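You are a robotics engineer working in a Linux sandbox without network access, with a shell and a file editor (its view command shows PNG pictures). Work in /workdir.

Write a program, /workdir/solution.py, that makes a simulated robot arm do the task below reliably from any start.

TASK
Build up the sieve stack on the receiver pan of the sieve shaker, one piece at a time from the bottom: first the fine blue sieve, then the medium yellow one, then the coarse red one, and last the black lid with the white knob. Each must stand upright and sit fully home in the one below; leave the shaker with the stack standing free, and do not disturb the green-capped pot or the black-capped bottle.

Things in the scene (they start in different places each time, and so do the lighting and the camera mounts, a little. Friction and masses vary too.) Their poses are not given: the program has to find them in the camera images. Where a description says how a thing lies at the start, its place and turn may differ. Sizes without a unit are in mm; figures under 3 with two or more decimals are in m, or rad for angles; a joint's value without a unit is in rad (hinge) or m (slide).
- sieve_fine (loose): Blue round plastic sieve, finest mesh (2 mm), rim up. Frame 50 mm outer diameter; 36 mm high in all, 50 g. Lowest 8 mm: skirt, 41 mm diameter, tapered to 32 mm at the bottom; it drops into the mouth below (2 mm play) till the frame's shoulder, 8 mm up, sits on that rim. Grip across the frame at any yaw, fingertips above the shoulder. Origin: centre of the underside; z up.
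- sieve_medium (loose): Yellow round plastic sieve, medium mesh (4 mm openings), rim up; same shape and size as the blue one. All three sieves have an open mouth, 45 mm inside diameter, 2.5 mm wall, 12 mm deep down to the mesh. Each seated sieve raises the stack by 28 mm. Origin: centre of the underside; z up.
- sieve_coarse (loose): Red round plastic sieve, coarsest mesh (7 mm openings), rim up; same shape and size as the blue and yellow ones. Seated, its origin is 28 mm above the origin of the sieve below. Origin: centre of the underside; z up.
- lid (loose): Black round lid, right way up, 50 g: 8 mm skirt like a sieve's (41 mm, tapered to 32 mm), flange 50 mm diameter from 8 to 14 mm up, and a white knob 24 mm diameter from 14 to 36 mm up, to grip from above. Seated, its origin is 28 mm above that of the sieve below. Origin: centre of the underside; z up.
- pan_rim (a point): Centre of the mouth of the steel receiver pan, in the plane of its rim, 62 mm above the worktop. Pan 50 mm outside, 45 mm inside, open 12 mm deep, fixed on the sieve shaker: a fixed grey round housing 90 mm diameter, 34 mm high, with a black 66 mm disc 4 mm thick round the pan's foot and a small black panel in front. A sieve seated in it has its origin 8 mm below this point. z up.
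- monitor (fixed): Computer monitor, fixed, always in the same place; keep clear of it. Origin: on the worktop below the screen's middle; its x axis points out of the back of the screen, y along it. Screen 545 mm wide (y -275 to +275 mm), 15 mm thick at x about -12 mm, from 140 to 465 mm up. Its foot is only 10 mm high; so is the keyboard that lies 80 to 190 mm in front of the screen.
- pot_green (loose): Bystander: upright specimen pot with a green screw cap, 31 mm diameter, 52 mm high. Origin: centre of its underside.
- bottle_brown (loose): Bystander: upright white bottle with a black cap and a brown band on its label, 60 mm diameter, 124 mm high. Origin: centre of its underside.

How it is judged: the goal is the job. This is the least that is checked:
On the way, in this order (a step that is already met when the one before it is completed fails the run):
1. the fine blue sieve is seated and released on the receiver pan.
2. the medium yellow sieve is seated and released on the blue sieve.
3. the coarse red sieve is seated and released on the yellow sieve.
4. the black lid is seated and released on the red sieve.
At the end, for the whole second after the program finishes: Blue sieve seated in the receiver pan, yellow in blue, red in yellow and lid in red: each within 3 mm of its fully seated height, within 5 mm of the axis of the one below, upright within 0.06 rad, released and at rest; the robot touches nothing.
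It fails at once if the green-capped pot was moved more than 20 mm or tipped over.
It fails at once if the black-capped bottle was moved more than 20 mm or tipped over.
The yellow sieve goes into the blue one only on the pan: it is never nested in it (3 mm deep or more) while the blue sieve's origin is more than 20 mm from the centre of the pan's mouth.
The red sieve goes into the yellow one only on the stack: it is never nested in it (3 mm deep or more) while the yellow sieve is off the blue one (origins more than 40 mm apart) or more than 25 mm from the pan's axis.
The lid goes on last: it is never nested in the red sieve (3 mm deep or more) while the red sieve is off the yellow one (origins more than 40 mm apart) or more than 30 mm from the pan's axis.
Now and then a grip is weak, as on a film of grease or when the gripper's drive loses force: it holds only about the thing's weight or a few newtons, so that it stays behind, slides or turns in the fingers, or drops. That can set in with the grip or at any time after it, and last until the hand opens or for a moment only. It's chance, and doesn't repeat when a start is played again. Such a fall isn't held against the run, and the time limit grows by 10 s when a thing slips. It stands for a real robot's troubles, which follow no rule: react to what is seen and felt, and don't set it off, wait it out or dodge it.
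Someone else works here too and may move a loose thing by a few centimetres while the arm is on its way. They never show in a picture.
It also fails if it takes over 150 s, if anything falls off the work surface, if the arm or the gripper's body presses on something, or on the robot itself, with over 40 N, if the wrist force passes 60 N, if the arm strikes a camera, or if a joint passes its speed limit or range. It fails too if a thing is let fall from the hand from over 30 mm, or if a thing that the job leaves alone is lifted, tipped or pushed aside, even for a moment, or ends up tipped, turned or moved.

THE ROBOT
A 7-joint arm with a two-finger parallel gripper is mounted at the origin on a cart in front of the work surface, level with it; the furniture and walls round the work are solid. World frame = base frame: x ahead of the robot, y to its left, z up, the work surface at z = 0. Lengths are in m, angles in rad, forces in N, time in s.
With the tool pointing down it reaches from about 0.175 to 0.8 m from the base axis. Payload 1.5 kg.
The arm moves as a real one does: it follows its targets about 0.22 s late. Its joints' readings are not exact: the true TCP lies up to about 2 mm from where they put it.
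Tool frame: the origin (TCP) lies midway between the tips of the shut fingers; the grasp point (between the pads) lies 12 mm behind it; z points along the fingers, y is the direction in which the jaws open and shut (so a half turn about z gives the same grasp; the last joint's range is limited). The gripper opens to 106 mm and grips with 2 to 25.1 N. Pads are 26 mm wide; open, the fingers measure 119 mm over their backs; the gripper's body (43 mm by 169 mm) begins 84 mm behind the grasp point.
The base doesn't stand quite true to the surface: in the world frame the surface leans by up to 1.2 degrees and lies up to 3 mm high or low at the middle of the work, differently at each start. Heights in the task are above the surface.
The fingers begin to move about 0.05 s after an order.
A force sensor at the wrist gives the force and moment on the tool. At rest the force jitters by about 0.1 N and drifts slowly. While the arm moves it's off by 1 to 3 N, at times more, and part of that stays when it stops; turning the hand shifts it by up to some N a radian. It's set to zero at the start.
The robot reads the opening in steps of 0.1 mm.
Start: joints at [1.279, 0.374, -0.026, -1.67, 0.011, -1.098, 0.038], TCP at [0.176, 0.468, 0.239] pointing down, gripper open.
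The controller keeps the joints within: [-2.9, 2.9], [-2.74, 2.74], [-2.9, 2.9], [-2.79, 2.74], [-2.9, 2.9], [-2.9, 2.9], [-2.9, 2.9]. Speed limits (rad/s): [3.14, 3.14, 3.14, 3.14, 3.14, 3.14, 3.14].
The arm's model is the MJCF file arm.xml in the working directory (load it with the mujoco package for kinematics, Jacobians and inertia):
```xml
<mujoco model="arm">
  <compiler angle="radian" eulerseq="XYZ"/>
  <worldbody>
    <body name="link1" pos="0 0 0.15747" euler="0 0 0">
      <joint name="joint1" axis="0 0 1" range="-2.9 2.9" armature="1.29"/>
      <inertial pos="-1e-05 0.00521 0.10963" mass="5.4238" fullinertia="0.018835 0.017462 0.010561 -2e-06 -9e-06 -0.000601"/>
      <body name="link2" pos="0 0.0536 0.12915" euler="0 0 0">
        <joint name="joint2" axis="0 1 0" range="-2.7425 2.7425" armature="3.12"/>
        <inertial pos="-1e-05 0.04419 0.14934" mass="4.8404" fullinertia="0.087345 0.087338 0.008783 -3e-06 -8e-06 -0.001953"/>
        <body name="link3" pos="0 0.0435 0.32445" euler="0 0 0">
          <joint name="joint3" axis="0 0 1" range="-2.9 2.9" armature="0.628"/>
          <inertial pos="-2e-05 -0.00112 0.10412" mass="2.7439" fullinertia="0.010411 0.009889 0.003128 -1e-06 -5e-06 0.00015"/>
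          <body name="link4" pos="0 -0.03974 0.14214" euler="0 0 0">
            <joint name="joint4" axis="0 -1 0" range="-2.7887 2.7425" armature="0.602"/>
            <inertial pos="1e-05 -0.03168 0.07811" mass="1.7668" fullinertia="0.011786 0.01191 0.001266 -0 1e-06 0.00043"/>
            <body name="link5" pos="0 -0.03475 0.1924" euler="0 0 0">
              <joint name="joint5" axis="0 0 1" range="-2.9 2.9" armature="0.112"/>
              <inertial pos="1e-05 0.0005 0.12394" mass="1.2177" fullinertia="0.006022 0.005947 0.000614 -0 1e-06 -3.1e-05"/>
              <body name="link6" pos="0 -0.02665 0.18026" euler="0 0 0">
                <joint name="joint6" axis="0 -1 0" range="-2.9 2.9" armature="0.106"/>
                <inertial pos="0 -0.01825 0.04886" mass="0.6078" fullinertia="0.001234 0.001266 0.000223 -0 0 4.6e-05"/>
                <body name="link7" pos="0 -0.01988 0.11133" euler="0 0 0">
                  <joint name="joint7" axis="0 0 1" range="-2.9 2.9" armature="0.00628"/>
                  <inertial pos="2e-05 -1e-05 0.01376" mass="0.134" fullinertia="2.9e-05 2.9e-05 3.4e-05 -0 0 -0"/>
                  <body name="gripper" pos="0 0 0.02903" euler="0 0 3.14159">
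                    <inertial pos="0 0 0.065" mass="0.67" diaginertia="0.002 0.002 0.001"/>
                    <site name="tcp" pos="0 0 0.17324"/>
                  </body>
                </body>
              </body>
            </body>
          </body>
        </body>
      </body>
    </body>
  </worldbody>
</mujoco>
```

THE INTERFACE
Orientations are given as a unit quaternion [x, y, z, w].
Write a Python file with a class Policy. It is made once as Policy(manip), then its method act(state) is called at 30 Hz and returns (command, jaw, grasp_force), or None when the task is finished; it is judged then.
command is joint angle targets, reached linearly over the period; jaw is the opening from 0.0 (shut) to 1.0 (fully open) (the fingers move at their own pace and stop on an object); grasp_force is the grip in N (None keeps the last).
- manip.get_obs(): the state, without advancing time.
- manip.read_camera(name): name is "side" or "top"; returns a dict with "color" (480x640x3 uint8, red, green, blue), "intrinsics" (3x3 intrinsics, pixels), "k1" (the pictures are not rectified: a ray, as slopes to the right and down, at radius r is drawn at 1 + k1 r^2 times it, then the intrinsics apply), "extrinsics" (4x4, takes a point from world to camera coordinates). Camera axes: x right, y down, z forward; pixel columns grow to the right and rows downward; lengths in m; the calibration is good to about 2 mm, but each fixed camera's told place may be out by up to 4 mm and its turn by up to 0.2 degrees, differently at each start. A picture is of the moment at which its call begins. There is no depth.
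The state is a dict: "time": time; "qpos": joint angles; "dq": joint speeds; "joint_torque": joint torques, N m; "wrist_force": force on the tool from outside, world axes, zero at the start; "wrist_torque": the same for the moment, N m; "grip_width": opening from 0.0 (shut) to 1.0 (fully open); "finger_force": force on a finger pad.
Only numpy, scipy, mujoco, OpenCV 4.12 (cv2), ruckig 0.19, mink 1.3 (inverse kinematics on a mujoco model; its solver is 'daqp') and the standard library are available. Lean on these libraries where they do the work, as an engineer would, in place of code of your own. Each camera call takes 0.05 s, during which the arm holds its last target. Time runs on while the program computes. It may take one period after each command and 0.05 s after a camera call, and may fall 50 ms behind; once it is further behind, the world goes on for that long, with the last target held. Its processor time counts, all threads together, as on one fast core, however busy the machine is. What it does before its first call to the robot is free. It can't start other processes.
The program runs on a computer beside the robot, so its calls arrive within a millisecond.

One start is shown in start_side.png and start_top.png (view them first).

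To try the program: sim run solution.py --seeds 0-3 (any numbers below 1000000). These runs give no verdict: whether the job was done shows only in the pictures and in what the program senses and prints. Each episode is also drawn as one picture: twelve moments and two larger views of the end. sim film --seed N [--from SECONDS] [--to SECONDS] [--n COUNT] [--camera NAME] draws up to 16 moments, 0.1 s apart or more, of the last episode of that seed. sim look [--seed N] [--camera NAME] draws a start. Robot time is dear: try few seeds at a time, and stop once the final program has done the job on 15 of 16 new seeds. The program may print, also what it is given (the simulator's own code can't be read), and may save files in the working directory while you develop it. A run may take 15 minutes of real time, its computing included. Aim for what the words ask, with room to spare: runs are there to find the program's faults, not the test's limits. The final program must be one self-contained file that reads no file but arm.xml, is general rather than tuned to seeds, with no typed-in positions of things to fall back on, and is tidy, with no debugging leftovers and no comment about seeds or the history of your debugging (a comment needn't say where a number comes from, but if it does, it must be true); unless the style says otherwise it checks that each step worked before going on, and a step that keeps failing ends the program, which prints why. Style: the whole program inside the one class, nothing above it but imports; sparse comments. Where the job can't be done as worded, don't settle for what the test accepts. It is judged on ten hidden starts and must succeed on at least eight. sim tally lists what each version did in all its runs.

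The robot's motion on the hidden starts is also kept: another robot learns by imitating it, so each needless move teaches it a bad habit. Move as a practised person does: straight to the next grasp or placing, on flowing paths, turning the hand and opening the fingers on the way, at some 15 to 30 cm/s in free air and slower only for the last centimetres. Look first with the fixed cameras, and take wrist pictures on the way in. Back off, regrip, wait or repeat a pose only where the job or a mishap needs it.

View /workdir/start_side.png

View /workdir/start_top.png

```bash
cd /workdir; ls -la; sim --help; sim run --help; sim look --help; sim film --help; nproc; python -V
```

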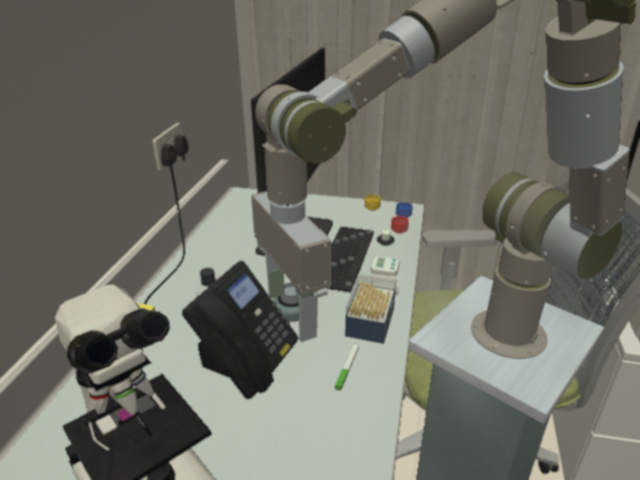

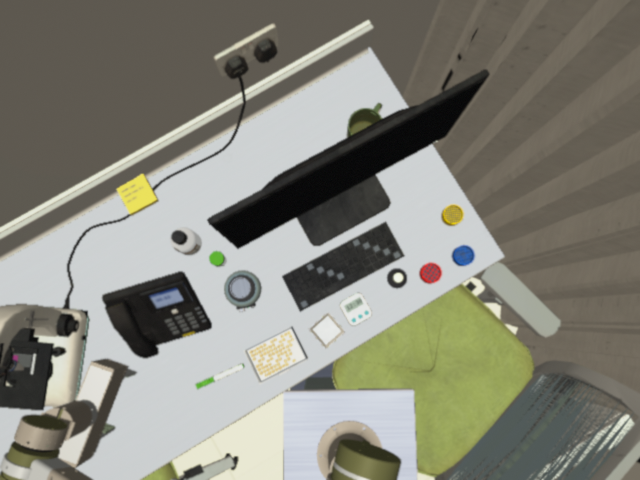

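```text
total 740
drwxr-xr-x  3 agent agent   4096 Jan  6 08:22 .
drwxr-xr-x 23 root  root    4096 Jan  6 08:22 ..
-rw-r--r--  1 agent agent   2411 Jan  1  1970 arm.xml
drwxr-xr-x  2 agent agent   4096 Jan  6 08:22 pics
-rw-r--r--  1 agent agent 387255 Jan  1  1970 start_side.png
-rw-r--r--  1 agent agent 351795 Jan  1  1970 start_top.png
usage: sim [-h] {run,look,film,tally} ...

positional arguments:
  {run,look,film,tally}

options:
  -h, --help            show this help message and exit
usage: sim run [-h] [--seeds SEEDS] [--film] program

positional arguments:
  program

options:
  -h, --help     show this help message and exit
  --seeds SEEDS
  --film
usage: sim look [-h] [--seed SEED] [--camera CAMERA]

options:
  -h, --help       show this help message and exit
  --seed SEED
  --camera CAMERA
usage: sim film [-h] [--seed SEED] [--from START] [--to STOP] [--n N]
                [--camera CAMERA]

options:
  -h, --help       show this help message and exit
  --seed SEED
  --from START
  --to STOP
  --n N
  --camera CAMERA
4
Python 3.13.15
```

```bash
cd /workdir; for s in 1 2 3 4 5 6; do sim look --seed $s; done; ls pics
cat > probe.py <<'E'
import numpy as np, pickle, time, os
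class Policy:
    def __init__(s, m):
        s.m=m
        d={'obs':m.get_obs()}
        for c in ('top','side'):
            d[c]=[m.read_camera(c) for _ in range(2)]
        os.makedirs('data',exist_ok=True)
        n=len(os.listdir('data'))
        pickle.dump(d,open(f'data/p{n}.pkl','wb'))
        np.set_printoptions(precision=4,suppress=True)
        print(n,d['obs'])
        for c in ('top','side'):
            print({k:v for k,v in d[c][0].items() if k!='color'})
    def act(s,st): return None
E
sim run probe.py --seeds 0-1
```

```text
picture: /workdir/pics/look_1.png
picture: /workdir/pics/look_2.png
picture: /workdir/pics/look_3.png
picture: /workdir/pics/look_4.png
picture: /workdir/pics/look_5.png
picture: /workdir/pics/look_6.png
look_1.png
look_2.png
look_3.png
look_4.png
look_5.png
look_6.png
seed 0: ran (1.5 s)
  peaks (forces smoothed over 0.04 s; joint_speed as a share of its limit): {'wrist_N': 0.07, 'joint_speed': 0.0}
  printed:
    1 {'time': 0.0, 'qpos': array([ 1.2794,  0.3738, -0.0251, -1.6697,  0.0128, -1.0984,  0.0378]), 'dq': array([-0.0032, -0.0006, -0.0029,  0.0001, -0.0014,  0.0006,  0.0004]), 'joint_torque': array([ -0.094 , -26.399 ,  -1.7503,  10.5054,  -0.6601,   0.0255,
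             0.0068]), 'wrist_force': array([0., 0., 0.]), 'wrist_torque': array([-0.0015, -0.001 , -0.0022]), 'finger_force': 0.0, 'grip_width': 0.9994149839592376}
    {'intrinsics': array([[549.4447,   0.    , 317.5895],
           [  0.    , 549.4447, 248.7115],
           [  0.    ,   0.    ,   1.    ]]), 'k1': 0.02471653878616411, 'extrinsics': array([[ 0.0041, -1.    , -0.0089,  0.0766],
           [-0.9907, -0.0028, -0.1363,  0.516 ],
           [ 0.1363,  0.0094, -0.9906,  1.3133],
           [ 0.    ,  0.    ,  0.    ,  1.    ]])}
    {'intrinsics': array([[517.6532,   0.    , 320.6157],
           [  0.    , 517.6532, 236.9417],
           [  0.    ,   0.    ,   1.    ]]), 'k1': -0.04520735920699674, 'extrinsics': array([[-0.7493, -0.6619, -0.0216,  0.4024],
           [-0.325 ,  0.3959, -0.8589,  0.201 ],
           [ 0.5771, -0.6365, -0.5117,  1.1151],
           [ 0.    ,  0.    ,  0.    ,  1.    ]])}
seed 1: ran (1.5 s)
  peaks (forces smoothed over 0.04 s; joint_speed as a share of its limit): {'wrist_N': 0.07, 'joint_speed': 0.0}
  printed:
    0 {'time': 0.0, 'qpos': array([ 1.2796,  0.3738, -0.0251, -1.6768,  0.0128, -1.0984,  0.0378]), 'dq': array([-0.0031, -0.0002, -0.0018, -0.0003, -0.0007,  0.0015,  0.0003]), 'joint_torque': array([ -0.4233, -25.8675,  -1.8409,   9.2787,  -0.6805,   0.0558,
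             0.0067]), 'wrist_force': array([0., 0., 0.]), 'wrist_torque': array([ 0.0022, -0.005 ,  0.0015]), 'finger_force': 0.0, 'grip_width': 0.9994149839592376}
    {'intrinsics': array([[549.4447,   0.    , 317.5895],
           [  0.    , 549.4447, 248.7115],
           [  0.    ,   0.    ,   1.    ]]), 'k1': 0.02471653878616411, 'extrinsics': array([[-0.0192, -0.9998,  0.0073,  0.0679],
           [-0.9952,  0.0184, -0.0957,  0.4843],
           [ 0.0955, -0.0091, -0.9954,  1.329 ],
           [ 0.    ,  0.    ,  0.    ,  1.    ]])}
    {'intrinsics': array([[517.6532,   0.    , 320.6157],
           [  0.    , 517.6532, 236.9417],
           [  0.    ,   0.    ,   1.    ]]), 'k1': -0.04520735920699674, 'extrinsics': array([[-0.7599, -0.65  ,  0.0064,  0.3997],
           [-0.3503,  0.4012, -0.8464,  0.2033],
           [ 0.5476, -0.6454, -0.5326,  1.1352],
           [ 0.    ,  0.    ,  0.    ,  1.    ]])}
2 run
```

View /workdir/pics/look_1.png

```bash
cd /workdir; ls pics; python -c "
import cv2
print(cv2.imread('pics/look_1.png').shape)"; sim tally
```

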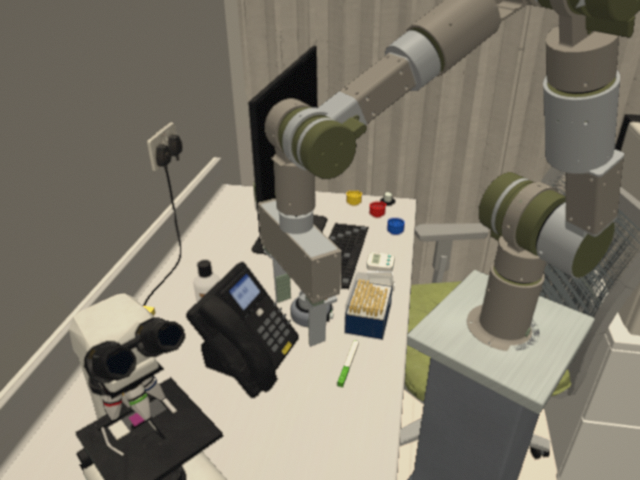

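```text
look_1.png
look_2.png
look_3.png
look_4.png
look_5.png
look_6.png
(480, 640, 3)
version 1, probe.py: 2 runs, on seeds 0-1; peak wrist force 0 N, highest fall 0 mm, largest shift of a thing to be left alone 0 mm
The program as it stands hasn't run.
```

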